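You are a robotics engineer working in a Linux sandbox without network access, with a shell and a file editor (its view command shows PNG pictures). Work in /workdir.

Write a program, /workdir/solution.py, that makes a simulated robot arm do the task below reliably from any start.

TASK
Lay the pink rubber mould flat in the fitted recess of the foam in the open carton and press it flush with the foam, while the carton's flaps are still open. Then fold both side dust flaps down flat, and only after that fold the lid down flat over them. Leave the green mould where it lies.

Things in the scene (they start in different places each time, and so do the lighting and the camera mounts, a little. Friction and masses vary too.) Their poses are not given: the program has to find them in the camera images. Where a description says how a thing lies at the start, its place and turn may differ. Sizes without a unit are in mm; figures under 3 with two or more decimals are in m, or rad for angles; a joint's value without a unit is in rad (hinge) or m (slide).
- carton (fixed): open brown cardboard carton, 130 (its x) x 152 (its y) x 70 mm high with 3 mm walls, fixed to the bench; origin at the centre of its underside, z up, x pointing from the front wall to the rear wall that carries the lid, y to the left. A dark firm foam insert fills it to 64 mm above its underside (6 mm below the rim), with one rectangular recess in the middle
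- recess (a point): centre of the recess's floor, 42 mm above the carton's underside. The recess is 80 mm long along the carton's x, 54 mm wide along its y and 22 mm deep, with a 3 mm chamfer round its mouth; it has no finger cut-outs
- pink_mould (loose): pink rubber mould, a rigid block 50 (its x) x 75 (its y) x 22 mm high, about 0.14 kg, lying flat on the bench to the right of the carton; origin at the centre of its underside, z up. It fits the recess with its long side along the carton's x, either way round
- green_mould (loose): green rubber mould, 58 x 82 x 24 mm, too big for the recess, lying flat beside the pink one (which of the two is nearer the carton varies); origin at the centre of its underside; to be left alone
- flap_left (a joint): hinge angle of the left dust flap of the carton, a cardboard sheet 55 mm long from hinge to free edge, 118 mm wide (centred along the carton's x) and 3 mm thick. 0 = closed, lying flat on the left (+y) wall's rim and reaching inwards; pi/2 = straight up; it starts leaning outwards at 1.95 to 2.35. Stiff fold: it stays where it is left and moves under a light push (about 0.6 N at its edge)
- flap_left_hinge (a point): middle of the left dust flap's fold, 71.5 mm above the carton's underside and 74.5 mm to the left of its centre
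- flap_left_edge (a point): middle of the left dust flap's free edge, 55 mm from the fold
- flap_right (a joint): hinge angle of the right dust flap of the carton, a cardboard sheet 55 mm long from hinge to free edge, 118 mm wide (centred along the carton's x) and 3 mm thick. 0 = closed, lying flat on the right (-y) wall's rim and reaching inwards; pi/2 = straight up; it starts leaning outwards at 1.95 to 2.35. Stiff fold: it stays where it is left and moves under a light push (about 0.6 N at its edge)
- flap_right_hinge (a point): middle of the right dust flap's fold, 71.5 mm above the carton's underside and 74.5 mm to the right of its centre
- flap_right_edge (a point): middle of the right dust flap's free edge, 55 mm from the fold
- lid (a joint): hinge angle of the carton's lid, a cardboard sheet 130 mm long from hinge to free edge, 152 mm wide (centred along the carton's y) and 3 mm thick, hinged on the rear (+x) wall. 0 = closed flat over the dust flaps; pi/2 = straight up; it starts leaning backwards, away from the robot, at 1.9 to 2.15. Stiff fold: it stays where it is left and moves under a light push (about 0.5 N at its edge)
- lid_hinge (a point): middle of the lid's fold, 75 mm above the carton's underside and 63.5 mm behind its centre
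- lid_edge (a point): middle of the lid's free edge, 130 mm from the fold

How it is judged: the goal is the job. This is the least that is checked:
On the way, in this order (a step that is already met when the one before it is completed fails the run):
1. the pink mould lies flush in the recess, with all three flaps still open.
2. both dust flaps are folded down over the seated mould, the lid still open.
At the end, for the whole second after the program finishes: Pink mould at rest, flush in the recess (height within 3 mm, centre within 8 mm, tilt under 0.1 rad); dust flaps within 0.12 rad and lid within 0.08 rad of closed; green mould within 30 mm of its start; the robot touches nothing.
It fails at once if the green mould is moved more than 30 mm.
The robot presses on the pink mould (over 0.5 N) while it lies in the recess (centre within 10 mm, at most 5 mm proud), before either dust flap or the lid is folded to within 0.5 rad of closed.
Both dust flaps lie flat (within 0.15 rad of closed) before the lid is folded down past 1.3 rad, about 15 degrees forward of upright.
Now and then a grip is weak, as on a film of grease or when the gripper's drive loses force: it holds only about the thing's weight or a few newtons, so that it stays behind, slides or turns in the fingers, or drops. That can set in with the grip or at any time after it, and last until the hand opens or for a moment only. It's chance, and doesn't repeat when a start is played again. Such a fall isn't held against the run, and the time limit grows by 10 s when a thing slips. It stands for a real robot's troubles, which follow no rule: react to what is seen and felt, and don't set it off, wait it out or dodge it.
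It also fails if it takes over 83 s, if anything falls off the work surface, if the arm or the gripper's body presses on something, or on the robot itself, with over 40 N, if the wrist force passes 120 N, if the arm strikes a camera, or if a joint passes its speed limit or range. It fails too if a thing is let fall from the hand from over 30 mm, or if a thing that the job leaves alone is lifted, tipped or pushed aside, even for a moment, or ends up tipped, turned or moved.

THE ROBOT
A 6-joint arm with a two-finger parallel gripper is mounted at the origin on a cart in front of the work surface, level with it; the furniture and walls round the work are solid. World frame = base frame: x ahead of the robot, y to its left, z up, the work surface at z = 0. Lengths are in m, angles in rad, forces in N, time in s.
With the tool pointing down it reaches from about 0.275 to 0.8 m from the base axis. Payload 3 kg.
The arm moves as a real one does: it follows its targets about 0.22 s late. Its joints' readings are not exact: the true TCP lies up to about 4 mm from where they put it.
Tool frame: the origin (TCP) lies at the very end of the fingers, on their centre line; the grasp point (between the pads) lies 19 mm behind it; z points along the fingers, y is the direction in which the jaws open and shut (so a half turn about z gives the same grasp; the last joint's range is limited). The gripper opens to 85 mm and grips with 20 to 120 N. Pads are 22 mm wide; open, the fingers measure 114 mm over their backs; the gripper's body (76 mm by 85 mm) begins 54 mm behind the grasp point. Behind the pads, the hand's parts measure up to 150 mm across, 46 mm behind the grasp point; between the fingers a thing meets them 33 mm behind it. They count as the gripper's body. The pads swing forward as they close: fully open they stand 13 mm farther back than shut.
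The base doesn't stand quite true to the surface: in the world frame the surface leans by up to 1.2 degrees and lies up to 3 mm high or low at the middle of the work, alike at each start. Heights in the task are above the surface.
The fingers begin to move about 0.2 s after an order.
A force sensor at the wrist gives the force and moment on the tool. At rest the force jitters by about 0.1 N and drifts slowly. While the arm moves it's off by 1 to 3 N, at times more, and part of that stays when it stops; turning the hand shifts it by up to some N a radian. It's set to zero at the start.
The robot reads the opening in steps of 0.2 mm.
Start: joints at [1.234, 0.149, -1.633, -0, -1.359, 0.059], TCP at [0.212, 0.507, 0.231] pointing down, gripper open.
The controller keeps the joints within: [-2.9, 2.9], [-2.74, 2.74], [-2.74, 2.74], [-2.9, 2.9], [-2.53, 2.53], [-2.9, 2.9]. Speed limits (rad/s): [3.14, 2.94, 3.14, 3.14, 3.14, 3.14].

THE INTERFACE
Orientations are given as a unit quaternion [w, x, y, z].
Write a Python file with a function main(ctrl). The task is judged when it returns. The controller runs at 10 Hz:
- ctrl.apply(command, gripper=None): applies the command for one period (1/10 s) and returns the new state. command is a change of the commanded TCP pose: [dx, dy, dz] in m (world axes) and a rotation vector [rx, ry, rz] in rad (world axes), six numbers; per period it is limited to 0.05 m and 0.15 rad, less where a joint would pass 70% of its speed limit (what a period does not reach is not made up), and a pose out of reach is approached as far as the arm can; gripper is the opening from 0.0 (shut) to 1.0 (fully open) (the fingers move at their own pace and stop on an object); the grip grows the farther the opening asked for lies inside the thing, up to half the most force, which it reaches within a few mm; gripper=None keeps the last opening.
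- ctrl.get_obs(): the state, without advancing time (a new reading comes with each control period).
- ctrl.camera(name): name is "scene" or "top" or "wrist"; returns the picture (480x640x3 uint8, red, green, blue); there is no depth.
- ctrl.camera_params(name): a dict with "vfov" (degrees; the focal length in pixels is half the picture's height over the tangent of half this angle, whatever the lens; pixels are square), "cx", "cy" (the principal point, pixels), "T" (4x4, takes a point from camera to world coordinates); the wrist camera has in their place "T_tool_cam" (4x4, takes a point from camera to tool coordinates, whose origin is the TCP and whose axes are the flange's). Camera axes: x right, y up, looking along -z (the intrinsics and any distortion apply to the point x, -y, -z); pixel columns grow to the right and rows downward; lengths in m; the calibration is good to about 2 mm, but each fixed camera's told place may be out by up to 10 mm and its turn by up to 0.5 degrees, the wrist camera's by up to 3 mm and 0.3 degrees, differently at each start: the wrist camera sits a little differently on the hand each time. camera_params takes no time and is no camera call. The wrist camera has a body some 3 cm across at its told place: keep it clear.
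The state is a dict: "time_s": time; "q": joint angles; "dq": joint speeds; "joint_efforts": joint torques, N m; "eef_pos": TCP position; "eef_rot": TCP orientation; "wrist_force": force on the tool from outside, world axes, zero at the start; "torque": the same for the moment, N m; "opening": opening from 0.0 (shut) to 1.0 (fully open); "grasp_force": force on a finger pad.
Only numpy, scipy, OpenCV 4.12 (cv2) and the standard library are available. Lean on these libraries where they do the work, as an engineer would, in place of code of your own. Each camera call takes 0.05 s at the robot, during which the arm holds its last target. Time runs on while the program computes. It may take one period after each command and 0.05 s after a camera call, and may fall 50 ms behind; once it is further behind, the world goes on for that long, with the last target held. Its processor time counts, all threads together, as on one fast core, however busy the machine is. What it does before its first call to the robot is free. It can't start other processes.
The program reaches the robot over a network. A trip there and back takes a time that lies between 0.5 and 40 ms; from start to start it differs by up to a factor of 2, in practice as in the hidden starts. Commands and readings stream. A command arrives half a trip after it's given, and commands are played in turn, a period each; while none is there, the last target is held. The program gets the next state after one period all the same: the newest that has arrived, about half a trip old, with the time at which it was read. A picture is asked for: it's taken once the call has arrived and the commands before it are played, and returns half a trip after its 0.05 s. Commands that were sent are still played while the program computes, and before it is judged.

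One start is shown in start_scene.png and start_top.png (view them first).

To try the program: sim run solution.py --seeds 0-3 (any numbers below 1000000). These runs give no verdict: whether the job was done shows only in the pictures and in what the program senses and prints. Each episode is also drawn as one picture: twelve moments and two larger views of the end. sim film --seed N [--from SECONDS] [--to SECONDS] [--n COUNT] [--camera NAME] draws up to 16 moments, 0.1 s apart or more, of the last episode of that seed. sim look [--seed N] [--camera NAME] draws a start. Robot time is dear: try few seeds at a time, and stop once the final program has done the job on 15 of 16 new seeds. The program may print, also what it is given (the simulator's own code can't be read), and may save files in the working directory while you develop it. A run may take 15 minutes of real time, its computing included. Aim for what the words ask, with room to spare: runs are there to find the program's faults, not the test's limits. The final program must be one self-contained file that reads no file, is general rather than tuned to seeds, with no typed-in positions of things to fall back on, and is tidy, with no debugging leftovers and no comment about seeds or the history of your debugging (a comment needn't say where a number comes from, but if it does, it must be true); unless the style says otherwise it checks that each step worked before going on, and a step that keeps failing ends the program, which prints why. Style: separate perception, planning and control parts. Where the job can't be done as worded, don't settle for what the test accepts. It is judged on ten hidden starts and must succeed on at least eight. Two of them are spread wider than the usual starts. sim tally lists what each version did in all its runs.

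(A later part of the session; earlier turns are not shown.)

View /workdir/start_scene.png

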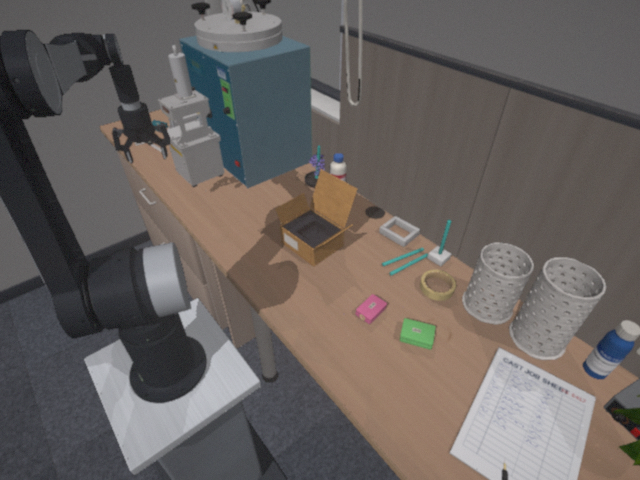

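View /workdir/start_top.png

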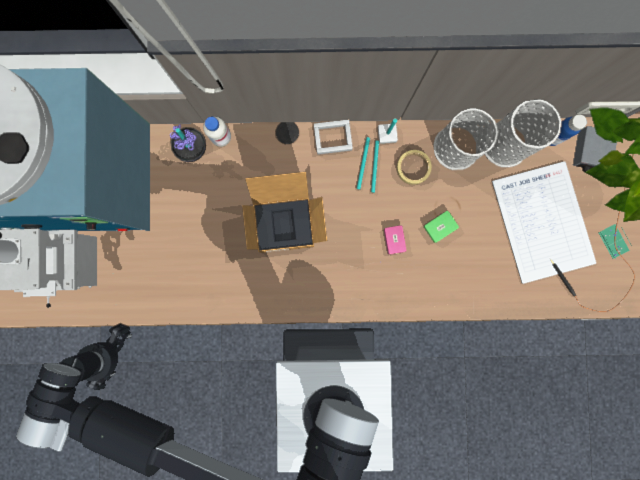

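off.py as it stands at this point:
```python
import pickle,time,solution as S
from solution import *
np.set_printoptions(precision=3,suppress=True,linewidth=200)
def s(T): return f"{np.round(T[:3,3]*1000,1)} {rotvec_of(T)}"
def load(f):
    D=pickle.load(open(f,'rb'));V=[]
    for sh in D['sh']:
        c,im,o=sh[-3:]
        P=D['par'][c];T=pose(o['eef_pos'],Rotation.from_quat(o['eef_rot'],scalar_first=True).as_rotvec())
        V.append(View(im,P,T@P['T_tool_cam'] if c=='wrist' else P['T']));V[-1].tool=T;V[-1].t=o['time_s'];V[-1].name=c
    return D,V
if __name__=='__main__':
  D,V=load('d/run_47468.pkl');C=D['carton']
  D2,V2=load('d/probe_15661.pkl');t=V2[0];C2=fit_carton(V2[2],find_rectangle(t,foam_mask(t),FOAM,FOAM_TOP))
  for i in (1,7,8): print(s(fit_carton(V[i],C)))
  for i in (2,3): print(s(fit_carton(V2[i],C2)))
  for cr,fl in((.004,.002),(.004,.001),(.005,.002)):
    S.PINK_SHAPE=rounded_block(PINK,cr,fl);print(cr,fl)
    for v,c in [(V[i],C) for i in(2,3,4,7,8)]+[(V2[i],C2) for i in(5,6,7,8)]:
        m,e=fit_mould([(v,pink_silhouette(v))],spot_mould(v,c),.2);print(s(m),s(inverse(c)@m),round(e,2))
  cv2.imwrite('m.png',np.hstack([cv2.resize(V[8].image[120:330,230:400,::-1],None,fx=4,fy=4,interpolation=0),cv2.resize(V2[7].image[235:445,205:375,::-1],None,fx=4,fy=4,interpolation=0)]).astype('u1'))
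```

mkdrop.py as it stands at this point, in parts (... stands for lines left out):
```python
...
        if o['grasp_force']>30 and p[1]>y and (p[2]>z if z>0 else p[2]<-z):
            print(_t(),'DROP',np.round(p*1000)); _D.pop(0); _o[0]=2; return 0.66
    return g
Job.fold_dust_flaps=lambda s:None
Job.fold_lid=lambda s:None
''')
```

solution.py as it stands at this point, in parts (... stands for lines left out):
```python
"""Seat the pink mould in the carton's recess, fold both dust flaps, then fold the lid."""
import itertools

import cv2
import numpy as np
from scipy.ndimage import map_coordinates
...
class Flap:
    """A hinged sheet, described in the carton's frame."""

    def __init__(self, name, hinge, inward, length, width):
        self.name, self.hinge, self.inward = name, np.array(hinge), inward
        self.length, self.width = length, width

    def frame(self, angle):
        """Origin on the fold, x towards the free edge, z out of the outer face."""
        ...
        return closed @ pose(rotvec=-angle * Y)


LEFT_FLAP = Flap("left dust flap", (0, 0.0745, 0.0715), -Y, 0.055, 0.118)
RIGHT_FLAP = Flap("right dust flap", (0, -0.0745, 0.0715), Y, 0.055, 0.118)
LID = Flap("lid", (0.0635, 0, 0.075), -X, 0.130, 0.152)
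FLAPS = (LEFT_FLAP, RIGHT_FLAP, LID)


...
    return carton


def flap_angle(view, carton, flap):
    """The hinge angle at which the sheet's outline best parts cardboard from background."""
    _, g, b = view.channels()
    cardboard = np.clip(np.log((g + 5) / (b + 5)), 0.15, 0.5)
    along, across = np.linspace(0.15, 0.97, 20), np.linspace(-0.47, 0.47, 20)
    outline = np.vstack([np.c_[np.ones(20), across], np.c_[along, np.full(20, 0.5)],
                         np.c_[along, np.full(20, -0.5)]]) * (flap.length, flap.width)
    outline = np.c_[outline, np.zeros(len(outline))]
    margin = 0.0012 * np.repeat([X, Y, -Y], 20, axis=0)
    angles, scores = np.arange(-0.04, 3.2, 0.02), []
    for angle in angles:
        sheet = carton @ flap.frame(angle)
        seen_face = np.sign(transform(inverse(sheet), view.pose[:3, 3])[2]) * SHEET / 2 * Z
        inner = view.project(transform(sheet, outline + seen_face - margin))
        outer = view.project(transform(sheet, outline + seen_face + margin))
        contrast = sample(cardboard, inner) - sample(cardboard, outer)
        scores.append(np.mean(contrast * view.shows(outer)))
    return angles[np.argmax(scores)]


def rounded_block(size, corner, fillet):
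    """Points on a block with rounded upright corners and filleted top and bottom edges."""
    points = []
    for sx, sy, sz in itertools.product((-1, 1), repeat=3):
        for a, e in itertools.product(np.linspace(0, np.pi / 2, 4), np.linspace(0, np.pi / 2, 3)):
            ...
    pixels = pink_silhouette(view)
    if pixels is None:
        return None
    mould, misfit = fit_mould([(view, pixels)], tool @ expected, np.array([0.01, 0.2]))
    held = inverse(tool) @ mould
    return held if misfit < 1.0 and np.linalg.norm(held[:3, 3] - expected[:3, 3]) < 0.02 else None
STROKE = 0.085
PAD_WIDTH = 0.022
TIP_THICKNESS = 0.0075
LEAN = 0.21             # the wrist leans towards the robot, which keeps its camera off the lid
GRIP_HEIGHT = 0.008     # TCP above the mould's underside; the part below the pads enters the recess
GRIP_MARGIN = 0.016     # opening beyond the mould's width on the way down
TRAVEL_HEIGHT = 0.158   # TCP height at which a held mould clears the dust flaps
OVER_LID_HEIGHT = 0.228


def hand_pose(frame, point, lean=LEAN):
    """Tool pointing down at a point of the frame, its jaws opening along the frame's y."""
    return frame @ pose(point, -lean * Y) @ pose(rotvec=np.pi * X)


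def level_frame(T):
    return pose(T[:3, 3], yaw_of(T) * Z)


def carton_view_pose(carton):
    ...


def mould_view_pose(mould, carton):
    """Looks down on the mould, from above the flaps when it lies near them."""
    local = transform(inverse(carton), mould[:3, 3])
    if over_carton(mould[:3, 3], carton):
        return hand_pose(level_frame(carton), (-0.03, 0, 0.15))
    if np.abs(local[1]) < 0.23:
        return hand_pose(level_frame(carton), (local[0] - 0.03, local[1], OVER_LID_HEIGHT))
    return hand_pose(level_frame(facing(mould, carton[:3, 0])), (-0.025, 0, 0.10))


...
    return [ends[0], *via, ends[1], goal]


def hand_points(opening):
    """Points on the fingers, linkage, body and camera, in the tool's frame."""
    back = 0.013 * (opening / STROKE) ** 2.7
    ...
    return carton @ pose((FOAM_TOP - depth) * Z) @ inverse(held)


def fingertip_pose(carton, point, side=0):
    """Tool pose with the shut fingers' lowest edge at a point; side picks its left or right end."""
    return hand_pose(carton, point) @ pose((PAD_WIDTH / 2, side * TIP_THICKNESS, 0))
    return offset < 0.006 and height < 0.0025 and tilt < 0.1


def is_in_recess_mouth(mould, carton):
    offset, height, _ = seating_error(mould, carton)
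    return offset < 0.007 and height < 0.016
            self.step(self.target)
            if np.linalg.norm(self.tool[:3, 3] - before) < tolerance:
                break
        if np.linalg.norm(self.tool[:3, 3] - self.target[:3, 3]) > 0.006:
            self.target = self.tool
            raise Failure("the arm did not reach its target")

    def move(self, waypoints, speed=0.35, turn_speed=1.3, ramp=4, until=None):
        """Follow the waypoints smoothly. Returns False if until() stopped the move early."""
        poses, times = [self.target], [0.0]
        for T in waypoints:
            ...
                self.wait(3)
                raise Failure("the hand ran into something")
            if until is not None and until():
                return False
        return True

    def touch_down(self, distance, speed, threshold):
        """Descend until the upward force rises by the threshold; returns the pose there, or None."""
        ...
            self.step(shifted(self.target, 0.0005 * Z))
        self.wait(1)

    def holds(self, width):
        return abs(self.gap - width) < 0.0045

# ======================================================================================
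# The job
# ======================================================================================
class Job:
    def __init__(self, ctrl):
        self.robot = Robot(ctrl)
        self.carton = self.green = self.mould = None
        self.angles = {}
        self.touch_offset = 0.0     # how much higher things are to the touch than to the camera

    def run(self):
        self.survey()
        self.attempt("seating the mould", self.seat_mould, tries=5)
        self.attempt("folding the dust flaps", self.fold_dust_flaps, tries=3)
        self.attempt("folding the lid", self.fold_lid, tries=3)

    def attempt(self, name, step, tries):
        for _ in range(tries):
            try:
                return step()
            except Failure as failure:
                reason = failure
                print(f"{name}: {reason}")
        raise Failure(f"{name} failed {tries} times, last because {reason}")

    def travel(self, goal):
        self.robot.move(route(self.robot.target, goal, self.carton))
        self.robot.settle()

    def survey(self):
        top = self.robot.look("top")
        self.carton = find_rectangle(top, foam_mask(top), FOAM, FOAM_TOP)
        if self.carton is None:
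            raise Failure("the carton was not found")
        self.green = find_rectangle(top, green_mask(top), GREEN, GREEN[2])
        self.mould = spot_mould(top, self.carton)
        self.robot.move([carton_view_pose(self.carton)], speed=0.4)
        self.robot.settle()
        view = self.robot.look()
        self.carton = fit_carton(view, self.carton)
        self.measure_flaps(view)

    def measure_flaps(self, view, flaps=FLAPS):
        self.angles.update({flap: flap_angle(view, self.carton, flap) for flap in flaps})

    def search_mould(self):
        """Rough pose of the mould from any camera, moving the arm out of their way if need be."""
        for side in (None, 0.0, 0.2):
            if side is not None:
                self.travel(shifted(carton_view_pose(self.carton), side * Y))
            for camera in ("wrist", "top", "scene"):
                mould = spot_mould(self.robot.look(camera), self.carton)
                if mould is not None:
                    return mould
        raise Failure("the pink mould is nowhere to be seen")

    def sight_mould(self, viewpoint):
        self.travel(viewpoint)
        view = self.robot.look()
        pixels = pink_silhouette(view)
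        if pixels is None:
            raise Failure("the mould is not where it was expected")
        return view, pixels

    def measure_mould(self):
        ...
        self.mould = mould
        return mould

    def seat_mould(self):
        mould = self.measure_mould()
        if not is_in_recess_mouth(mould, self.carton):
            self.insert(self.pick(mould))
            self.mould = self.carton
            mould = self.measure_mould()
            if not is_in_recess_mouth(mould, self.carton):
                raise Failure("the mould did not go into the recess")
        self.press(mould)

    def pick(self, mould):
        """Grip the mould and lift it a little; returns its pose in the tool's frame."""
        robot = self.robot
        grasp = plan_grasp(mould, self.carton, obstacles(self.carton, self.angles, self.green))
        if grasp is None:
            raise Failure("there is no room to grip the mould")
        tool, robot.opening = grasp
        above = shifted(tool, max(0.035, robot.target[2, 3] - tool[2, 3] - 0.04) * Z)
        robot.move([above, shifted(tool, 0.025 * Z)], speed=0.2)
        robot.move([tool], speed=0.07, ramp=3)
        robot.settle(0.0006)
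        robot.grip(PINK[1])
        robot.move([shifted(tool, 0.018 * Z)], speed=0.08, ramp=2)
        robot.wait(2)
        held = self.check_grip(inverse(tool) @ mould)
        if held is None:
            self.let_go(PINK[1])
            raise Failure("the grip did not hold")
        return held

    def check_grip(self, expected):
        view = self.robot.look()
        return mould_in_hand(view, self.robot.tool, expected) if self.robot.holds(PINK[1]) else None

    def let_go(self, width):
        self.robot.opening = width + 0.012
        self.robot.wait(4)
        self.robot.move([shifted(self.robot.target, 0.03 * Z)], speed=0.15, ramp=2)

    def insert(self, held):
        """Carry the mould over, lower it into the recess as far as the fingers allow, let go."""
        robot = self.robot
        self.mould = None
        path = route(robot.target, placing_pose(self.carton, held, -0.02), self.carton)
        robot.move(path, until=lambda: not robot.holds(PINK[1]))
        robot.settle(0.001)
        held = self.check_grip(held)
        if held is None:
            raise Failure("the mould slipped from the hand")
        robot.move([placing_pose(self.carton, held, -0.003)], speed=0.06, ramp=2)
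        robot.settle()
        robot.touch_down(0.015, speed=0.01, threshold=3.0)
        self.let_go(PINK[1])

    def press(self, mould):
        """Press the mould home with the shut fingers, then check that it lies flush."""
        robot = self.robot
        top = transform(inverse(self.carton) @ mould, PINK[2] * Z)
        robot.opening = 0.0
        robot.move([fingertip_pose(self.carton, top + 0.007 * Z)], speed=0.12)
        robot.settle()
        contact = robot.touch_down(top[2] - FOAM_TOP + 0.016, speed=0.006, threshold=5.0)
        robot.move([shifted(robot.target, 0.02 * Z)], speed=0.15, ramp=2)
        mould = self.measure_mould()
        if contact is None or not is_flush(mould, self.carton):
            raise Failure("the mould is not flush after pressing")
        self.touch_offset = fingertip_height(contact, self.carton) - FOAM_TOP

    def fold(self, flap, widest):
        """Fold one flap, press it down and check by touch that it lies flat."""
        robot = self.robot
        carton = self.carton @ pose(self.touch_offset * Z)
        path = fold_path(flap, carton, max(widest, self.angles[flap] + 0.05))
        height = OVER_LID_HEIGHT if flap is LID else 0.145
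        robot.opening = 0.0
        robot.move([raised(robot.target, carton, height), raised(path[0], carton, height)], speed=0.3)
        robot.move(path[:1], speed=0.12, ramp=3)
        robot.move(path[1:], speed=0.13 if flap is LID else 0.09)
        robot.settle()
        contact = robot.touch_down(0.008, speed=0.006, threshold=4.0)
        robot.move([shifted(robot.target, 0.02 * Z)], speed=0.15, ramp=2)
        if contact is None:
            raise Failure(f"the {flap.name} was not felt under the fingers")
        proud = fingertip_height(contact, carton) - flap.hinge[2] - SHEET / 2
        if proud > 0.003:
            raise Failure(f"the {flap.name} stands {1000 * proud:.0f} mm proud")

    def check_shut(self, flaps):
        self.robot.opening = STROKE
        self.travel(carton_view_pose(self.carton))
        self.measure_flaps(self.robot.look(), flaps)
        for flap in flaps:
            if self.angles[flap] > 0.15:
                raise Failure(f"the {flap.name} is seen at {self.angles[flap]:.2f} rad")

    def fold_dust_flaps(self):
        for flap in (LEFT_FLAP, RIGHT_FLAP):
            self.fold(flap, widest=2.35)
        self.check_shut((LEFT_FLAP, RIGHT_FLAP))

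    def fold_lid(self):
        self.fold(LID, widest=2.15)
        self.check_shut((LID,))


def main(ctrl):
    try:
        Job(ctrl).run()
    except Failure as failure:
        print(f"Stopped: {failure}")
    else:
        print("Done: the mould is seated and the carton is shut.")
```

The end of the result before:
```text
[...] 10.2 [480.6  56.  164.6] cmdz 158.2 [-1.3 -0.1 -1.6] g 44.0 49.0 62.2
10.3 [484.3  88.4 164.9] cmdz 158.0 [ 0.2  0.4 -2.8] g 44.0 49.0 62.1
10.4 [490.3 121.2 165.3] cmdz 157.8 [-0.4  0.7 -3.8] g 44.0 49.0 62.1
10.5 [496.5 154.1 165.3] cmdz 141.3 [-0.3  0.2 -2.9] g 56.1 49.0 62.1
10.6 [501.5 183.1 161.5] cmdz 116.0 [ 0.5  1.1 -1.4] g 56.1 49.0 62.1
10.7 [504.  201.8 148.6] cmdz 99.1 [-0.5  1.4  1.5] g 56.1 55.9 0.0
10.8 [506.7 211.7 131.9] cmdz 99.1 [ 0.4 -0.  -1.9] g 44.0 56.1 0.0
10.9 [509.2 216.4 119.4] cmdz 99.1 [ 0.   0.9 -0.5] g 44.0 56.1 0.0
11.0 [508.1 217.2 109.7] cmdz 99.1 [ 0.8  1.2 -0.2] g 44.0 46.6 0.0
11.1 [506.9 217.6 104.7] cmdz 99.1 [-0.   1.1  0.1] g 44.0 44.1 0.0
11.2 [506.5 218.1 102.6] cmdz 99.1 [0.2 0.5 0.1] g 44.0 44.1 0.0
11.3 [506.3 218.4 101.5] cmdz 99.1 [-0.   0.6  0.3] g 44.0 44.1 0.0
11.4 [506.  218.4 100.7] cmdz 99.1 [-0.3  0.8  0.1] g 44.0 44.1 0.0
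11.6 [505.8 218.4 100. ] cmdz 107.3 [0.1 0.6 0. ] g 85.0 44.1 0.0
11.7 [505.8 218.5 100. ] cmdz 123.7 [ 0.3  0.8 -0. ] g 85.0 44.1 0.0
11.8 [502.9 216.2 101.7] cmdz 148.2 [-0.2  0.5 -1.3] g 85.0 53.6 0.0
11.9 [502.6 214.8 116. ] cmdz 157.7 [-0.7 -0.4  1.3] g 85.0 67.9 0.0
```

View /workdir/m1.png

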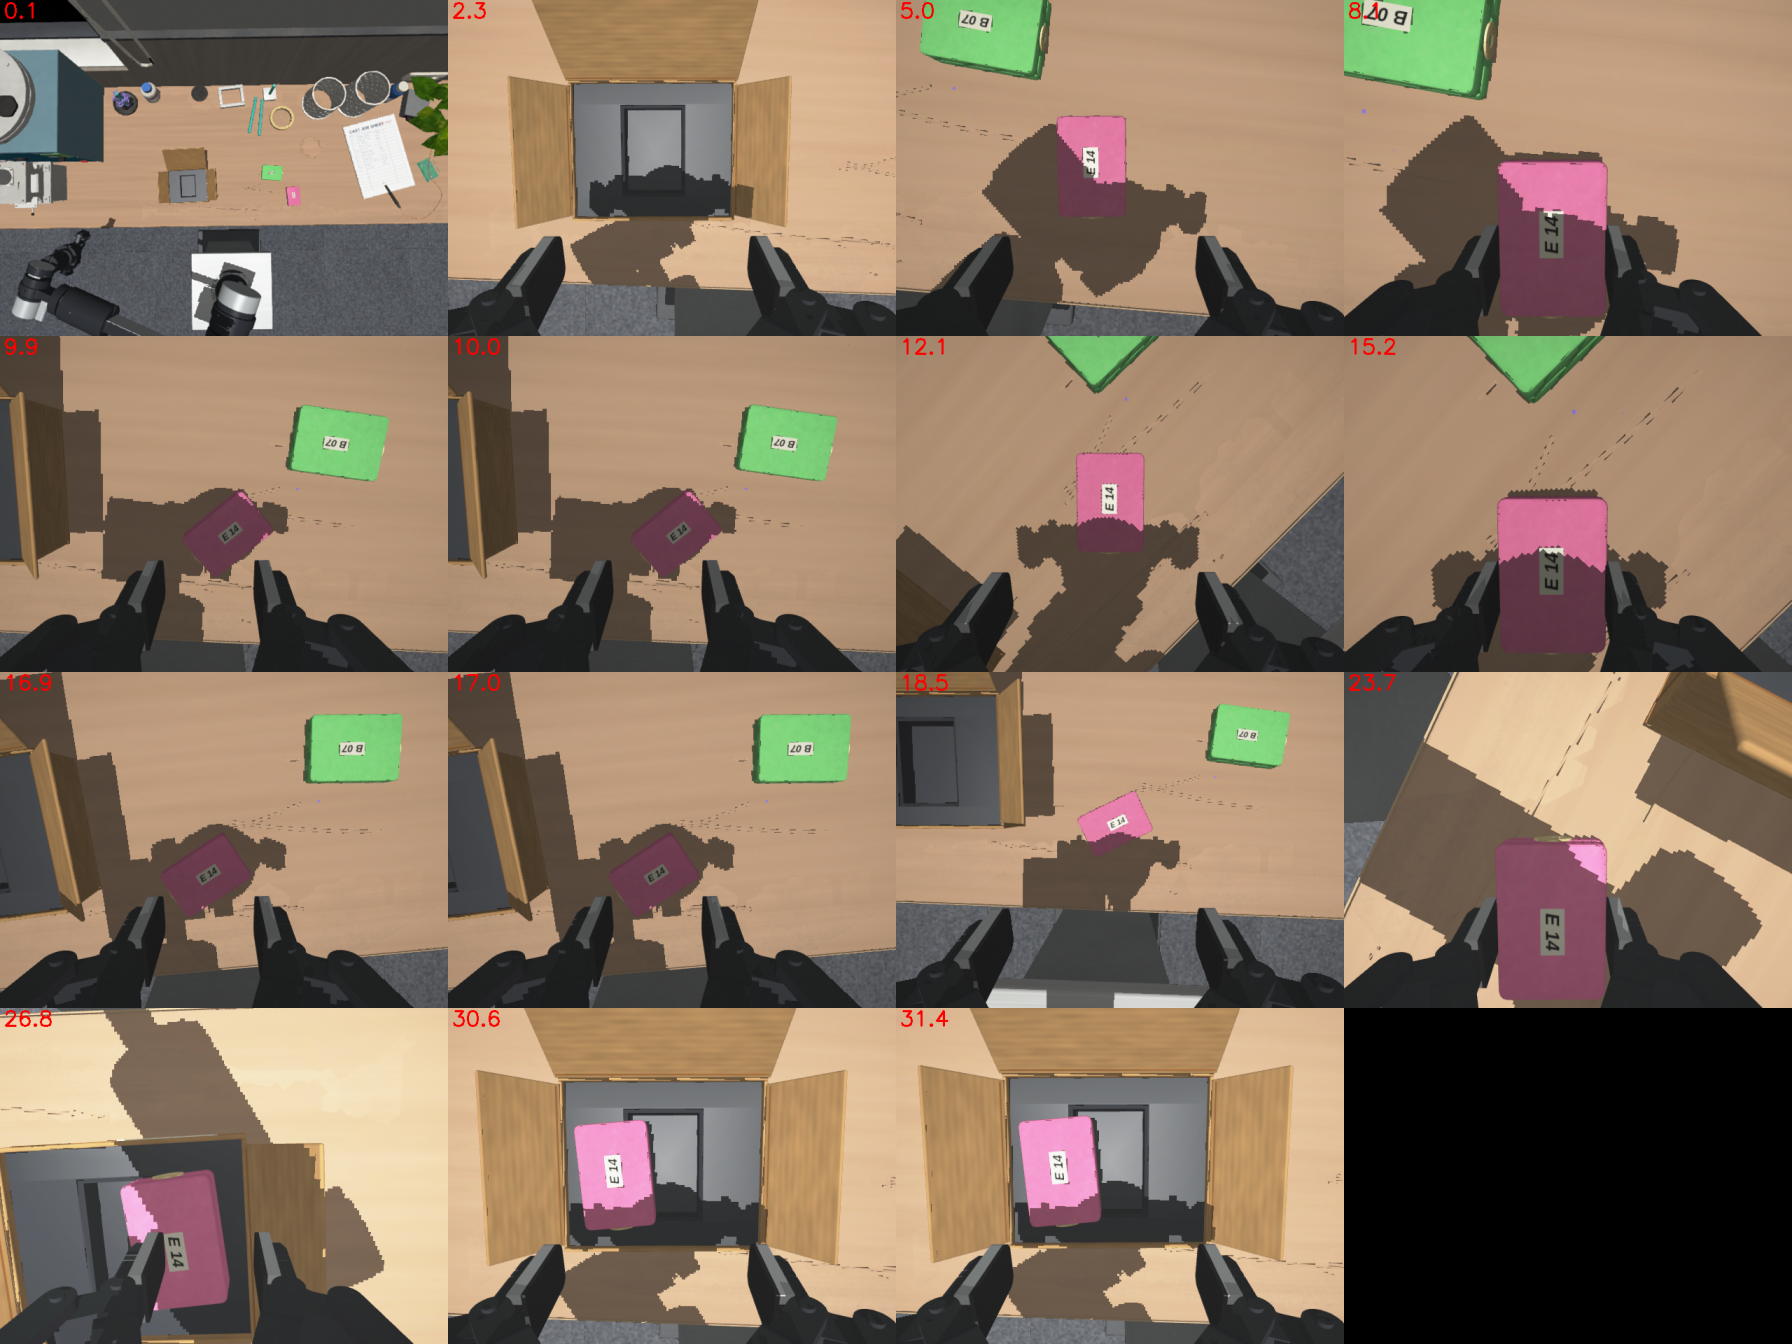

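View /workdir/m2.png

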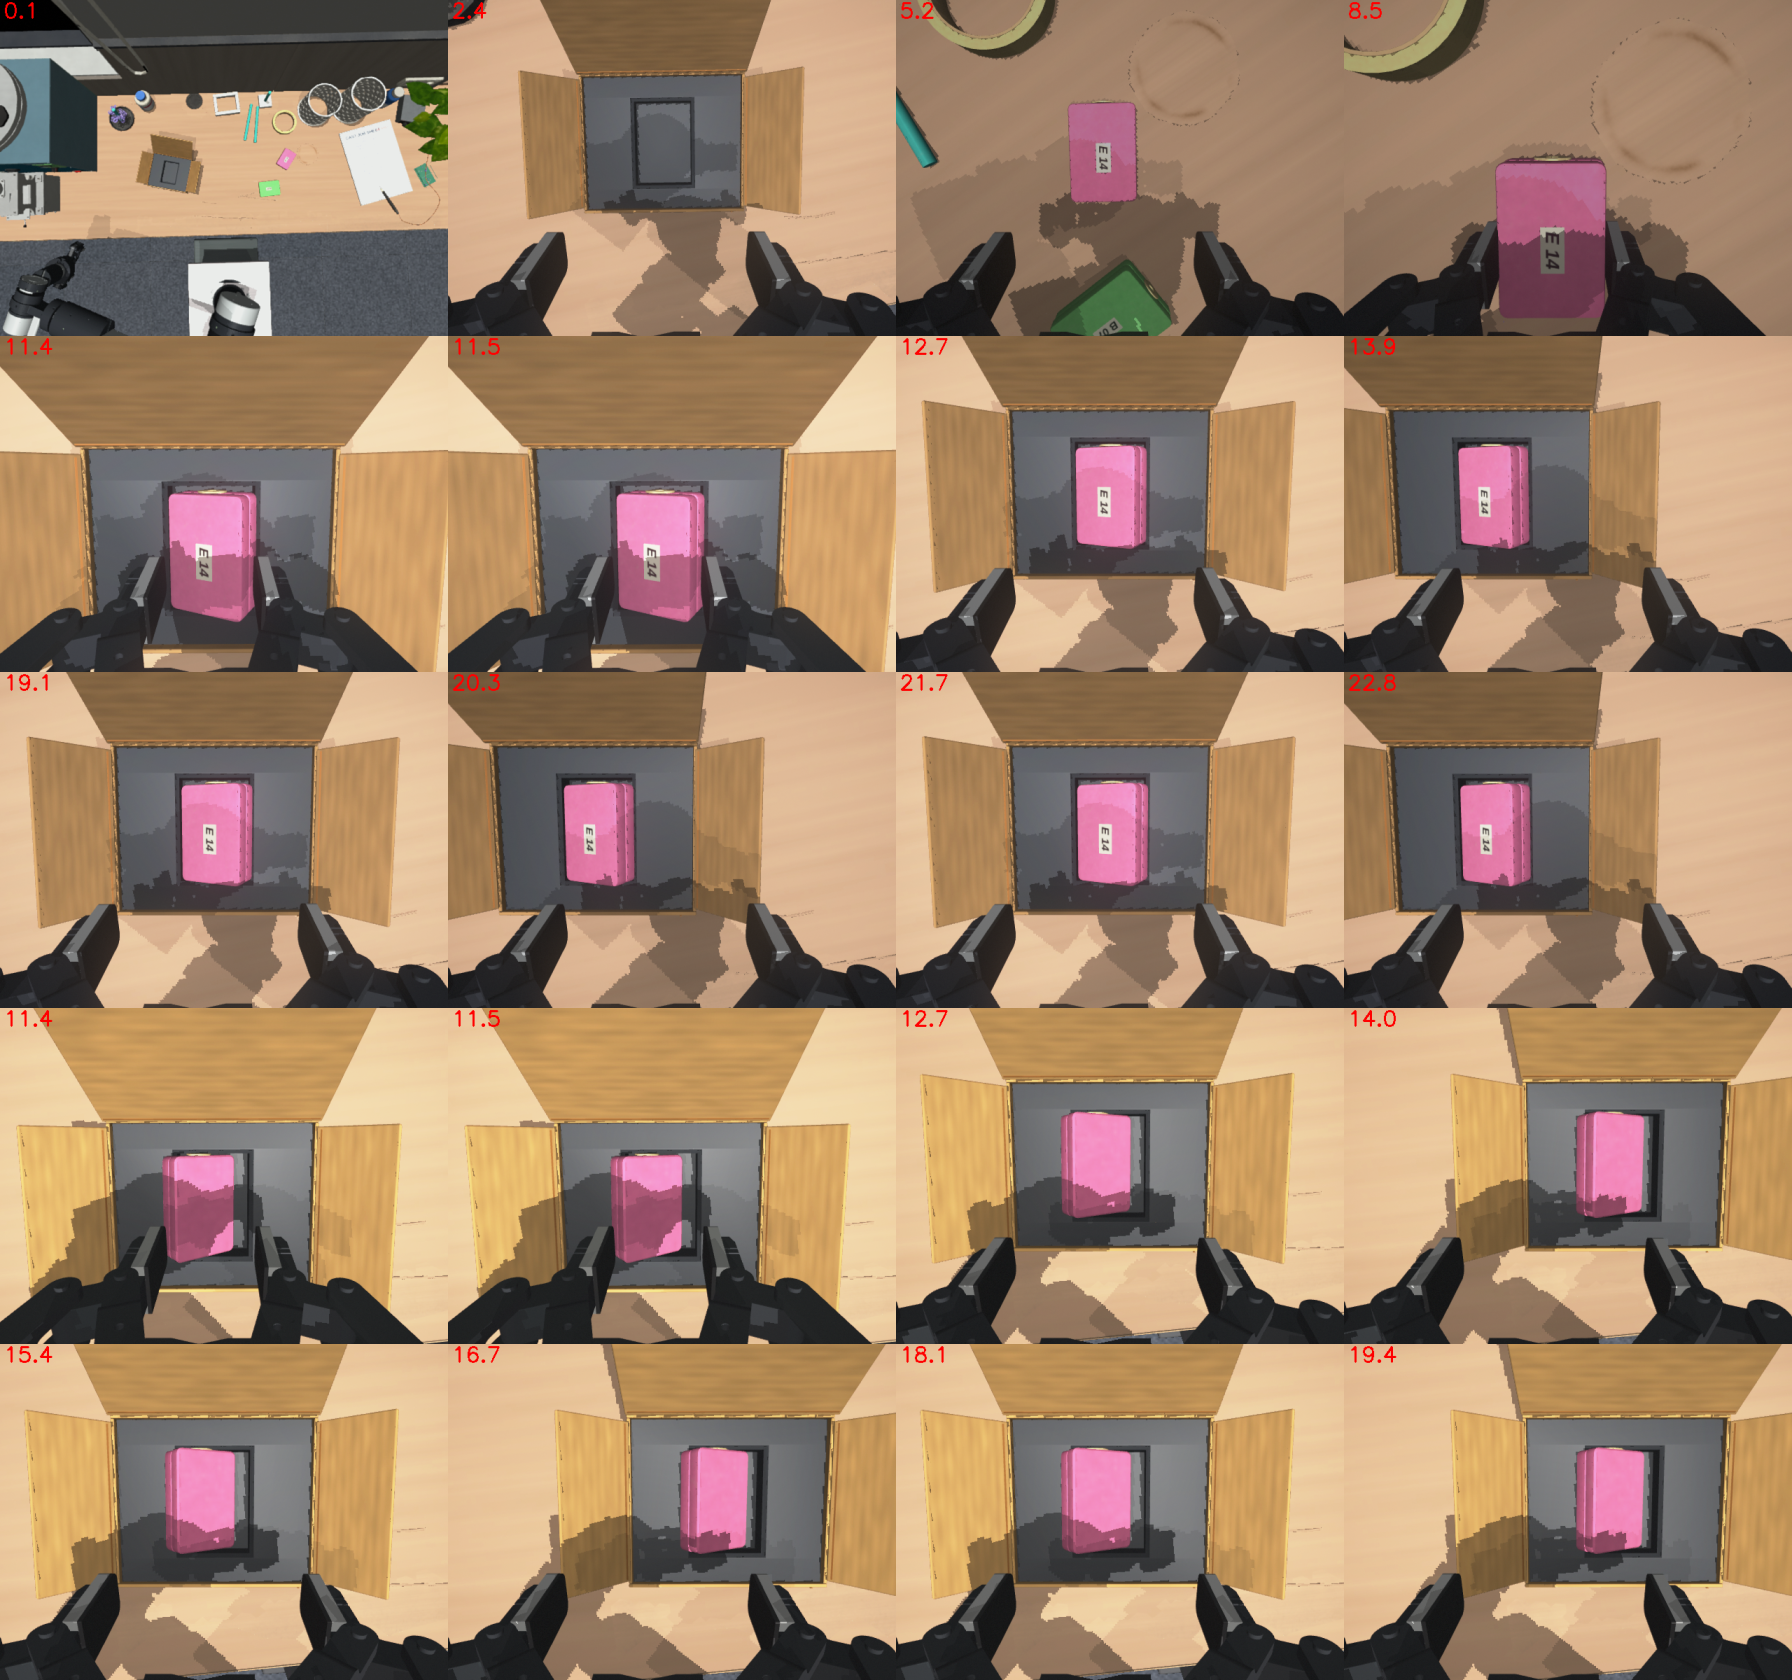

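```bash
cd /workdir; cat > edit.py <<'E'
s=open('solution.py').read()
def rep(a,b):
    global s
    assert s.count(a)==1,a
    s=s.replace(a,b)
def between(a,b,new):
    global s
    i=s.index(a);j=s.index(b,i) if b else len(s);s=s[:i]+new+s[j:]
def save(): open('solution.py','w').write(s)
E
python3 - <<'E'
from edit import *
between("def flap_angle(","def rounded_block",'''def flap_angle(view, carton, flap):
    """The hinge angle at which the sheet covers cardboard and its outline has most contrast."""
    _, g, b = view.channels()
    cardboard = np.clip(np.log((g + 5) / (b + 5)), 0.15, 0.5)
    foam = foam_mask(view).astype(np.float32)
    along, across = np.linspace(0.15, 0.97, 20), np.linspace(-0.47, 0.47, 20)
    outline = ([(1, v, 0) for v in across] + [(u, 0.5, 0) for u in along]
               + [(u, -0.5, 0) for u in along])
    face = list(itertools.product(along[::3], across[1::3], [0]))
    outline, face = (np.array(p) * (flap.length, flap.width, 0) for p in (outline, face))
    margin = 0.0012 * np.repeat([X, Y, -Y], 20, axis=0)
    angles, scores = np.arange(0, 3.2, 0.02), []
    for angle in angles:
        sheet = carton @ flap.frame(angle)
        seen_side = np.sign(transform(inverse(sheet), view.pose[:3, 3])[2]) * SHEET / 2 * Z
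        inner, outer, covered = (view.project(transform(sheet, p + seen_side))
                                 for p in (outline - margin, outline + margin, face))
        contrast = (sample(cardboard, inner) - sample(cardboard, outer)) * view.shows(outer)
        scores.append(contrast.mean() - 0.3 * np.mean(sample(foam, covered) * view.shows(covered)))
    return angles[np.argmax(scores)]


''')
rep("tool @ expected, np.array([0.01, 0.2]))","tool @ expected, 0.1)")
rep("import itertools\n","import itertools\nfrom typing import NamedTuple\n")
between("LEAN = 0.21","def hand_pose",'''LEAN = 0.21             # the wrist leans towards the robot, which keeps its camera off the lid
LEAN_RANGE = (0.15, 0.5)
APPROACH = 0.025        # last stretch of the way to a grip, square to the mould
TRAVEL_HEIGHT = 0.152   # TCP height at which a held mould clears the dust flaps
OVER_LID_HEIGHT = 0.228


class Grasp(NamedTuple):
    tool: np.ndarray    # pose at which the fingers close
    entry: np.ndarray   # pose just short of it
    width: float        # of the mould between the pads
    opening: float      # on the way in


''')
rep('''    if np.abs(local[1]) < 0.23:
        return hand_pose(level_frame(carton), (local[0] - 0.03, local[1], OVER_LID_HEIGHT))
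''','''    if np.abs(local[1]) < 0.21:
        outside = local[1] + np.copysign(0.12, local[1])
        return hand_pose(level_frame(carton), (local[0] - 0.03, outside, OVER_LID_HEIGHT))
''')
rep("Looks down on the mould, from above the flaps when it lies near them.","Looks down on the mould; from higher and farther out when a flap could hide it.")
between("def hand_points(","def fingertip_pose",'''def pad_setback(opening):
    """How far the pads' ends stand behind the TCP."""
    return 0.013 * (opening / STROKE) ** 2.7


def hand_points(opening):
    """Points on the fingers, linkage, body and camera, in the tool's frame."""
    back, half = pad_setback(opening), opening / 2
    slices = [(0.011, (half, half + TIP_THICKNESS), back),
              (0.011, (half, half + 0.009), back + 0.018),
              (0.014, (half, half + 0.015), back + 0.036),
              (0.020, (0, 0.03, min(half + 0.035, 0.075)), 0.052),
              (0.020, (0, 0.04, 0.075), 0.065), (0.020, (0.07,), 0.085)]
    slices += [(0.038, (0, 0.043), depth) for depth in (0.073, 0.10, 0.13, 0.16, 0.19)]
    points = [(sx * x, sy * y, -depth) for x, ys, depth in slices for y in ys
              for sx in (-1, 0, 1) for sy in (-1, 1)]
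    points += itertools.product((0.062, 0.102), (-0.012, 0.027), (-0.163, -0.123))
    return np.unique(points, axis=0)


def obstacles(carton, angles, green):
    """Boxes (pose of the centre, size) for the carton's parts and the green mould."""
    boxes = [(carton @ pose(FOAM_TOP / 2 * Z), (*CARTON[:2], FOAM_TOP))]
    for axis, sign in itertools.product((0, 1), (-1, 1)):
        centre, size = CARTON[2] / 2 * Z, CARTON.copy()
        centre[axis], size[axis] = sign * (CARTON[axis] - SHEET) / 2, SHEET
        boxes.append((carton @ pose(centre), size))
    for flap in FLAPS:
        boxes.append((carton @ flap.frame(angles[flap]) @ pose(flap.length / 2 * X),
                      (flap.length, flap.width, SHEET)))
    if green is not None:
        boxes.append((green @ pose(GREEN[2] / 2 * Z), GREEN + 0.01))
    return boxes


def is_clear(points, boxes, margin=0.002):
    return not any(np.all(np.abs(transform(inverse(centre), points)) < np.asarray(size) / 2 + margin,
                          axis=1).any() for centre, size in boxes)


def has_room(grasp, boxes, floor):
    """Whether the hand can come down to the grasp and close without touching anything else."""
    closed = transform(grasp.tool, hand_points(grasp.width))
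    if closed[:, 2].min() < floor + 0.004 or not is_clear(closed, boxes):
        return False
    slant = np.linspace(grasp.tool[:3, 3] - grasp.entry[:3, 3], 0, 5)
    way = np.vstack([slant, np.arange(0.006, 0.12, 0.006)[:, None] * Z])
    swept = transform(grasp.entry, hand_points(grasp.opening)) + way[:, None]
    return is_clear(swept.reshape(-1, 3), boxes)


def candidate_grasps(mould, carton):
    """Grips on the mould's upper half, so that its lower half can enter the recess; best first."""
    ranked = []
    for quarter, lean in itertools.product(range(4), (LEAN, 0.45)):
        frame = mould @ pose(rotvec=quarter * np.pi / 2 * Z)
        lengthwise = quarter % 2
        width, span = PINK[:2] if lengthwise else PINK[1::-1]
        upright = hand_pose(frame, (0, 0, 0), lean)
        slant = np.arccos(-upright[2, 2])
        turn, wrist = (abs(np.angle(np.exp(1j * (yaw_of(upright) - reference))))
                       for reference in (yaw_of(carton), np.arctan2(mould[1, 3], mould[0, 3])))
        if slant > 0.7 or turn > 2.1 or wrist > 2.6:
            continue
        for along, height, spare in itertools.product(
                np.linspace(-1, 1, 5) * (span / 2 - 0.012), (0.011, 0.014, 0.017),
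                (STROKE - width,) if lengthwise else (0.016, 0.010)):
            tool = hand_pose(frame, (along, 0, height), lean) @ pose(pad_setback(width) * Z)
            cost = lengthwise + 2 * slant + 0.3 * turn + 40 * abs(along) + 150 * height - 30 * spare
            ranked.append((cost, Grasp(tool, shifted(tool, APPROACH * mould[:3, 2]), width, width + spare)))
    return [grasp for _, grasp in sorted(ranked, key=lambda entry: entry[0])]


def plan_grasp(mould, carton, angles, green):
    """The best grasp with room for the hand, brushing a flap a little wider if need be, or None."""
    floor = transform(mould, PINK_SHAPE)[:, 2].min()
    grasps = candidate_grasps(mould, carton)
    for give in (0, 0.2):
        boxes = obstacles(carton, {flap: angle + give for flap, angle in angles.items()}, green)
        for grasp in grasps:
            if has_room(grasp, boxes, floor):
                return grasp
    return None


def placing_pose(carton, held, present, depth):
    """Tool pose that holds the mould over the recess, reaching this far below the foam's top."""
    tool = inverse(held)
    lengthwise = abs(tool[1, 0]) > abs(tool[0, 0])
    wanted = (inverse(carton) @ present)[:3, 0] if lengthwise else X
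    if tool[:2, 0] @ wanted[:2] < 0:
        tool = pose(rotvec=np.pi * Z) @ tool
    lean = np.arcsin(tool[2, 0])
    tool = tool @ pose(rotvec=(np.clip(lean, *LEAN_RANGE) - lean) * Y)
    shape = transform(tool @ held, PINK_SHAPE)
    offset = (*-shape[:, :2].mean(0), FOAM_TOP - depth - shape[:, 2].min())
    return carton @ shifted(tool, offset)


def pressing_point(mould, carton):
    """Middle of the mould's top in the carton's frame, or its raised side if it lies askew."""
    local = inverse(carton) @ mould
    uphill = np.where(np.abs(local[2, :2]) > 0.12, np.sign(local[2, :2]), 0)
    return transform(local, (*uphill * (PINK[:2] / 2 - 0.004), PINK[2]))


''')
between("def is_in_recess_mouth","# =====",'''def is_nearly_flush(mould, carton):
    offset, height, _ = seating_error(mould, carton)
    return offset < 0.007 and height < 0.006


''')
between("class Job:","    def search_mould",'''class Job:
    """The steps of the job, each checked before the next begins."""

    def __init__(self, ctrl):
        self.robot = Robot(ctrl)
        self.carton = self.green = None
        self.mould = None           # where the pink mould is thought to lie; None if unknown
        self.angles = {}            # hinge angle of each flap when last seen
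        self.pressed = set()        # flaps felt to lie flat
        self.touch_offset = 0.0     # how much higher things are to the touch than to the camera

    def run(self):
        self.attempt("finding the carton", self.survey, tries=1)
        self.attempt("measuring the carton", self.measure_carton, tries=2)
        self.attempt("seating the mould", self.seat_mould, tries=5)
        self.attempt("looking at the flaps", self.measure_flaps, tries=2)
        self.attempt("folding the dust flaps", lambda: self.close(DUST_FLAPS), tries=3)
        self.attempt("folding the lid", lambda: self.close([LID]), tries=3)

    def attempt(self, name, step, tries):
        for _ in range(tries):
            try:
                return step()
            except Failure as failure:
                reason = failure
                print(f"{name}: {reason}")
        raise Failure(f"gave up {name}, as {reason}")

    def travel(self, goal):
        self.robot.move(route(self.robot.target, goal, self.carton))
        self.robot.settle()

    def survey(self):
        """Find the carton and the moulds roughly, in the top camera's picture."""
        top = self.robot.look("top")
        self.carton = find_rectangle(top, foam_mask(top), FOAM, FOAM_TOP)
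        if self.carton is None:
            raise Failure("no open carton is in view")
        self.green = find_rectangle(top, green_mask(top), GREEN, GREEN[2])
        self.mould = spot_mould(top, self.carton)

    def measure_carton(self):
        """Measure the carton from close by; its correction holds for the moulds as well."""
        rough = self.carton
        self.robot.move([carton_view_pose(rough)], speed=0.4)
        self.robot.settle()
        view = self.robot.look()
        self.carton = fit_carton(view, rough)
        self.angles = {flap: flap_angle(view, self.carton, flap) for flap in FLAPS}
        correction = self.carton[:3, 3] - rough[:3, 3]
        self.green, self.mould = (None if T is None else shifted(T, correction)
                                  for T in (self.green, self.mould))

    def measure_flaps(self, flaps=FLAPS):
        self.robot.opening = STROKE
        self.travel(carton_view_pose(self.carton))
        view = self.robot.look()
        self.angles.update({flap: flap_angle(view, self.carton, flap) for flap in flaps})

''')
rep("FLAPS = (LEFT_FLAP, RIGHT_FLAP, LID)","DUST_FLAPS = (LEFT_FLAP, RIGHT_FLAP)\nFLAPS = (*DUST_FLAPS, LID)")
rep("def __init__(self, name, hinge, inward, length, width):","def __init__(self, name, hinge, inward, length, width, widest):")
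rep("self.length, self.width = length, width","self.length, self.width = length, width\n        self.widest = widest    # the largest angle it starts at")
rep("-Y, 0.055, 0.118)","-Y, 0.055, 0.118, 2.35)");rep(" Y, 0.055, 0.118)"," Y, 0.055, 0.118, 2.35)");rep("0.130, 0.152)\n","0.130, 0.152, 2.15)\n")
between("    def seat_mould","def main",'''    def seat_mould(self):
        mould = self.measure_mould()
        if not is_nearly_flush(mould, self.carton):
            grasp = plan_grasp(mould, self.carton, self.angles, self.green)
            if grasp is not None:
                self.transfer(mould, grasp)
                self.mould = self.carton
                mould = self.measure_mould()
                if not is_nearly_flush(mould, self.carton):
                    raise Failure("the mould did not go into the recess")
            elif not over_carton(mould[:3, 3], self.carton):
                raise Failure("there is no room to grip the mould")
        self.press(mould)

    def transfer(self, mould, grasp):
        """Take the mould to the recess. Whatever goes wrong, set it down before letting go."""
        robot = self.robot
        self.reach(grasp)
        try:
            self.insert(self.lift(mould, grasp), grasp.width)
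        except Failure:
            if robot.holds(grasp.width):
                robot.touch_down(TRAVEL_HEIGHT, speed=0.015, threshold=3.0)
            raise
        finally:
            robot.release(grasp.width)

    def reach(self, grasp):
        robot = self.robot
        robot.opening = grasp.opening
        local = transform(inverse(self.carton), grasp.tool[:3, 3])
        above = raised(grasp.entry, self.carton, TRAVEL_HEIGHT if abs(local[1]) < 0.21 else 0.07)
        if abs(yaw_of(inverse(robot.target) @ above)) > 2.2:
            robot.move([hand_pose(level_frame(self.carton), (*local[:2], TRAVEL_HEIGHT))])
        robot.move([above, grasp.entry], speed=0.2)
        robot.settle(0.002)
        robot.move([grasp.tool], speed=0.05, ramp=2)
        robot.settle(0.0006)

    def lift(self, mould, grasp):
        """Grip the mould and lift it a little; returns its pose in the tool's frame."""
        self.robot.grip(grasp.width)
        self.robot.move([shifted(grasp.tool, 0.018 * Z)], speed=0.08, ramp=2)
        self.robot.wait(2)
        return self.check_grip(inverse(grasp.tool) @ mould, grasp.width)

    def check_grip(self, expected, width):
        view = self.robot.look()
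        held = mould_in_hand(view, self.robot.tool, expected) if self.robot.holds(width) else None
        if held is None:
            raise Failure("the mould slipped in the fingers")
        return held

    def insert(self, held, width):
        """Carry the mould over and lower it into the recess as far as the fingers allow."""
        robot = self.robot

        def lost():
            return not robot.holds(width)

        self.mould = None
        hover = placing_pose(self.carton, held, robot.target, -0.016)
        robot.move(route(robot.target, hover, self.carton), until=lost)
        robot.settle(0.001)
        held = self.check_grip(held, width)
        robot.move([placing_pose(self.carton, held, robot.target, -0.003)], speed=0.05, ramp=2, until=lost)
        robot.settle(0.0005)
        if not lost():
            robot.touch_down(0.015, speed=0.01, threshold=3.0)

    def press(self, mould):
        """Press the mould home with the shut fingers, then check that it lies flush."""
        robot = self.robot
        point = pressing_point(mould, self.carton)
        robot.opening = 0.0
        robot.move([fingertip_pose(self.carton, point + 0.007 * Z)], speed=0.12)
        robot.settle()
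        contact = robot.touch_down(point[2] - FOAM_TOP + 0.016, speed=0.008, threshold=6.0)
        robot.back_off()
        mould = self.measure_mould()
        if contact is None or not is_flush(mould, self.carton):
            raise Failure("the mould is not flush after pressing")
        self.touch_offset = fingertip_height(contact, self.carton) - FOAM_TOP
        if abs(self.touch_offset) > 0.006:
            raise Failure("the mould's top was not felt at the foam's level")

    def close(self, flaps):
        """Fold the flaps, then check by sight that they have stayed shut."""
        for flap in flaps:
            if flap not in self.pressed:
                self.fold(flap)
                self.pressed.add(flap)
        self.measure_flaps(flaps)
        ajar = [flap for flap in flaps if self.angles[flap] > 0.15]
        if ajar:
            self.pressed.difference_update(ajar)
            raise Failure(f"the {ajar[0].name} is seen at {self.angles[ajar[0]]:.2f} rad")

    def fold(self, flap):
        """Fold one flap, press it down and check by touch that it lies flat."""
        robot = self.robot
        carton = self.carton @ pose(self.touch_offset * Z)
        path = fold_path(flap, carton, max(flap.widest, self.angles[flap] + 0.05))
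        height = OVER_LID_HEIGHT if flap is LID else TRAVEL_HEIGHT
        robot.opening = 0.0
        robot.move([raised(T, carton, height) for T in (robot.target, path[0])], speed=0.3)
        robot.move(path[:1], speed=0.12, ramp=3)
        robot.move(path[1:], speed=0.13 if flap is LID else 0.09)
        robot.settle()
        contact = robot.touch_down(0.009, speed=0.006, threshold=4.0)
        robot.back_off()
        if contact is None:
            raise Failure(f"the {flap.name} was not felt under the fingers")
        proud = fingertip_height(contact, carton) - flap.hinge[2] - SHEET / 2
        if proud > 0.003:
            raise Failure(f"the {flap.name} stands {1000 * proud:.0f} mm proud")


''')
rep('''    def holds(self, width):''','''    def release(self, width):
        self.opening = min(width + 0.012, STROKE)
        self.wait(4)
        self.back_off()

    def back_off(self):
        self.move([shifted(self.target, 0.025 * Z)], speed=0.15, ramp=2)

    def holds(self, width):''')
rep("self.tool[:3, 3] - self.target[:3, 3]) > 0.006:","self.tool[:3, 3] - self.target[:3, 3]) > 0.004 + 2 * tolerance:")
rep('''Follow the waypoints smoothly. Returns False if until() stopped the move early.''','''Follow the waypoints smoothly, stopping early once until() is true.''')
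rep('''                return False
        return True
''','''                return
''')
save()
E
sed -i "s/Job.fold_dust_flaps=lambda s:None/Job.close=lambda s,f:None/; /Job.fold_lid/d" mkdrop.py
sed -i "s/^_wrap('fit_mould'.*/_wrap('fit_flat_mould',lambda r:'None' if r is None else _f(inverse(_J[0].carton)@r)); _wrap('fit_crooked_mould',lambda r:_f(inverse(_J[0].carton)@r))/; s/return ' '.join(_f(x) for x in v)/return ' '.join(_f(x) for x in (v if len(v)!=4 else (v[0],v[2],v[3])))/" harness.txt
cat > off2.py <<'E'
from off import *
import glob
for f in sorted(glob.glob('d/run_*.pkl')):
    D,V=load(f);C=D['carton']
    for v in V:
        p=transform(inverse(C),v.tool[:3,3])
        if v.name=='wrist' and abs(p[1])<.02 and p[2]>.19: print(f,round(v.t,1),[round(float(flap_angle(v,C,k)),2) for k in FLAPS])
C=pose((.5,.1,0))
for ang in (1.95,2.3):
  A={LEFT_FLAP:ang,RIGHT_FLAP:ang,LID:1.92}
  for p,r in [((-6,34,64),(0,0,.09)),((-2.6,-5.8,52),(-.41,0,0)),((1.6,17,54.5),(.62,0,0)),((10,0,52),(0,-.27,0)),((-10,0,52),(0,.27,0)),((0,0,64),(0,0,.3)),((15,-40,64),(0,0,0)),((0,-105,0),(0,0,0)),((0,-125,0),(0,0,0.1)),((0,-140,0),(0,0,0.6)),((0,-150,0),(0,0,1.4)),((0,-400,0),(0,0,1.55)),((0,-400,0),(0,0,-1.55))]:
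    m=C@pose(np.array(p)/1000,r);t=time.time();g=plan_grasp(m,C,A,None)
    if g is None: print(p,r,None);continue
    P=placing_pose(C,inverse(g.tool)@m,g.tool,0.008)
    print(p,r,g.width,round(g.opening,3),(inverse(m)@g.tool)[:3,3]*1000,'z',g.tool[:3,2],'x',g.tool[:3,0],'place',(P[:3,3]-C[:3,3])*1000,P[:3,0],is_clear(transform(P,hand_points(g.width))[transform(P,hand_points(g.width))[:,2]>.075],obstacles(C,A,None)),round(time.time()-t,2))
E
python3 off2.py
```

```text
d/run_23592.pkl 2.4 [2.3, 2.38, 2.04]
d/run_44899.pkl 2.3 [2.22, 2.26, 2.18]
d/run_47468.pkl 2.5 [2.0, 2.28, 1.96]
d/run_47468.pkl 40.8 [0.0, 0.0, 1.96]
d/run_47468.pkl 48.7 [0.78, 0.7, 0.0]
d/run_85923.pkl 2.4 [2.38, 2.34, 2.14]
(-6, 34, 64) (0, 0, 0.09) 0.05 0.066 [ 0.647  0.    13.966] z [ 0.208  0.019 -0.978] x [0.974 0.088 0.208] place [ 0.647  0.    69.966] [ 0.978 -0.     0.208] True 0.02
(-2.6, -5.8, 52) (-0.41, 0, 0) 0.075 0.085 [ 0.    -8.967  5.651] z [ 0.     0.04  -0.999] x [0.    0.999 0.04 ] place [ 0.    -8.967 61.651] [0.    0.9   0.435] False 0.03
(1.6, 17, 54.5) (0.62, 0, 0) 0.075 0.085 [0.    8.967 2.651] z [-0.     0.169 -0.986] x [-0.    -0.986 -0.169] place [ 0.     8.967 58.651] [-0.    -0.9    0.435] False 0.03
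(10, 0, 52) (0, -0.27, 0) 0.05 0.066 [13.397  0.    13.966] z [ 0.462 -0.    -0.887] x [0.887 0.    0.462] place [13.397  0.    69.966] [0.978 0.    0.208] True 0.01
(-10, 0, 52) (0, 0.27, 0) 0.05 0.066 [-12.103   0.     10.966] z [-0.06  -0.    -0.998] x [ 0.998  0.    -0.06 ] place [-12.103  -0.     66.966] [ 0.978 -0.     0.208] True 0.02
(0, 0, 64) (0, 0, 0.3) 0.05 0.066 [ 0.647 -0.     7.966] z [ 0.199  0.062 -0.978] x [0.934 0.289 0.208] place [ 0.647  0.    63.966] [ 0.978 -0.     0.208] True 0.01
(15, -40, 64) (0, 0, 0) None
(0, -105, 0) (0, 0, 0) 0.075 0.085 [ 0.    -2.467  2.651] z [ 0.     0.435 -0.9  ] x [0.    0.9   0.435] place [ 0.    -2.467 58.651] [0.    0.9   0.435] False 0.04
(0, -125, 0) (0, 0, 0.1) 0.075 0.085 [0.    1.933 1.932] z [-0.021  0.207 -0.978] x [-0.098  0.973  0.208] place [ 0.     1.933 57.932] [0.    0.978 0.208] False 0.02
(0, -140, 0) (0, 0, 0.6) 0.05 0.066 [-24.15   -0.      8.206] z [ 0.359  0.246 -0.9  ] x [0.743 0.508 0.435] place [-24.15   -0.     64.206] [ 0.9   -0.     0.435] True 0.04
(0, -150, 0) (0, 0, 1.4) 0.05 0.066 [0.647 0.    7.966] z [ 0.035  0.205 -0.978] x [0.166 0.964 0.208] place [ 0.647 -0.    63.966] [0.978 0.    0.208] True 0.01
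(0, -400, 0) (0, 0, 1.55) 0.05 0.066 [0.647 0.    7.966] z [ 0.004  0.208 -0.978] x [0.02  0.978 0.208] place [ 0.647  0.    63.966] [0.978 0.    0.208] True 0.01
(0, -400, 0) (0, 0, -1.55) 0.05 0.066 [ 0.647 -0.     7.966] z [ 0.004 -0.208 -0.978] x [ 0.02  -0.978  0.208] place [ 0.647 -0.    63.966] [0.978 0.    0.208] True 0.01
(-6, 34, 64) (0, 0, 0.09) 0.05 0.066 [0.647 0.    7.966] z [ 0.208  0.019 -0.978] x [0.974 0.088 0.208] place [ 0.647  0.    63.966] [ 0.978 -0.     0.208] True 0.01
(-2.6, -5.8, 52) (-0.41, 0, 0) 0.075 0.085 [ 0.    -8.967  5.651] z [ 0.     0.04  -0.999] x [0.    0.999 0.04 ] place [ 0.    -8.967 61.651] [0.    0.9   0.435] False 0.03
(1.6, 17, 54.5) (0.62, 0, 0) 0.075 0.085 [0.    8.967 2.651] z [-0.     0.169 -0.986] x [-0.    -0.986 -0.169] place [ 0.     8.967 58.651] [-0.    -0.9    0.435] False 0.03
(10, 0, 52) (0, -0.27, 0) 0.05 0.066 [13.397  0.    13.966] z [ 0.462 -0.    -0.887] x [0.887 0.    0.462] place [13.397  0.    69.966] [0.978 0.    0.208] True 0.01
(-10, 0, 52) (0, 0.27, 0) 0.05 0.066 [-12.103   0.     10.966] z [-0.06  -0.    -0.998] x [ 0.998  0.    -0.06 ] place [-12.103  -0.     66.966] [ 0.978 -0.     0.208] True 0.02
(0, 0, 64) (0, 0, 0.3) 0.05 0.066 [ 0.647 -0.     7.966] z [ 0.199  0.062 -0.978] x [0.934 0.289 0.208] place [ 0.647  0.    63.966] [ 0.978 -0.     0.208] True 0.01
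(15, -40, 64) (0, 0, 0) 0.05 0.06 [ 0.647  0.    13.966] z [ 0.208 -0.    -0.978] x [0.978 0.    0.208] place [ 0.647  0.    69.966] [ 0.978 -0.     0.208] True 0.02
(0, -105, 0) (0, 0, 0) None
(0, -125, 0) (0, 0, 0.1) 0.075 0.085 [ 0.    -2.467  2.651] z [-0.043  0.433 -0.9  ] x [-0.09   0.896  0.435] place [ 0.    -2.467 58.651] [0.    0.9   0.435] False 0.04
(0, -140, 0) (0, 0, 0.6) 0.05 0.066 [-24.15   -0.      8.206] z [ 0.359  0.246 -0.9  ] x [0.743 0.508 0.435] place [-24.15   -0.     64.206] [ 0.9   -0.     0.435] True 0.03
(0, -150, 0) (0, 0, 1.4) 0.05 0.066 [0.647 0.    7.966] z [ 0.035  0.205 -0.978] x [0.166 0.964 0.208] place [ 0.647 -0.    63.966] [0.978 0.    0.208] True 0.01
(0, -400, 0) (0, 0, 1.55) 0.05 0.066 [0.647 0.    7.966] z [ 0.004  0.208 -0.978] x [0.02  0.978 0.208] place [ 0.647  0.    63.966] [0.978 0.    0.208] True 0.01
(0, -400, 0) (0, 0, -1.55) 0.05 0.066 [ 0.647 -0.     7.966] z [ 0.004 -0.208 -0.978] x [ 0.02  -0.978  0.208] place [ 0.647 -0.    63.966] [0.978 0.    0.208] True 0.01
```

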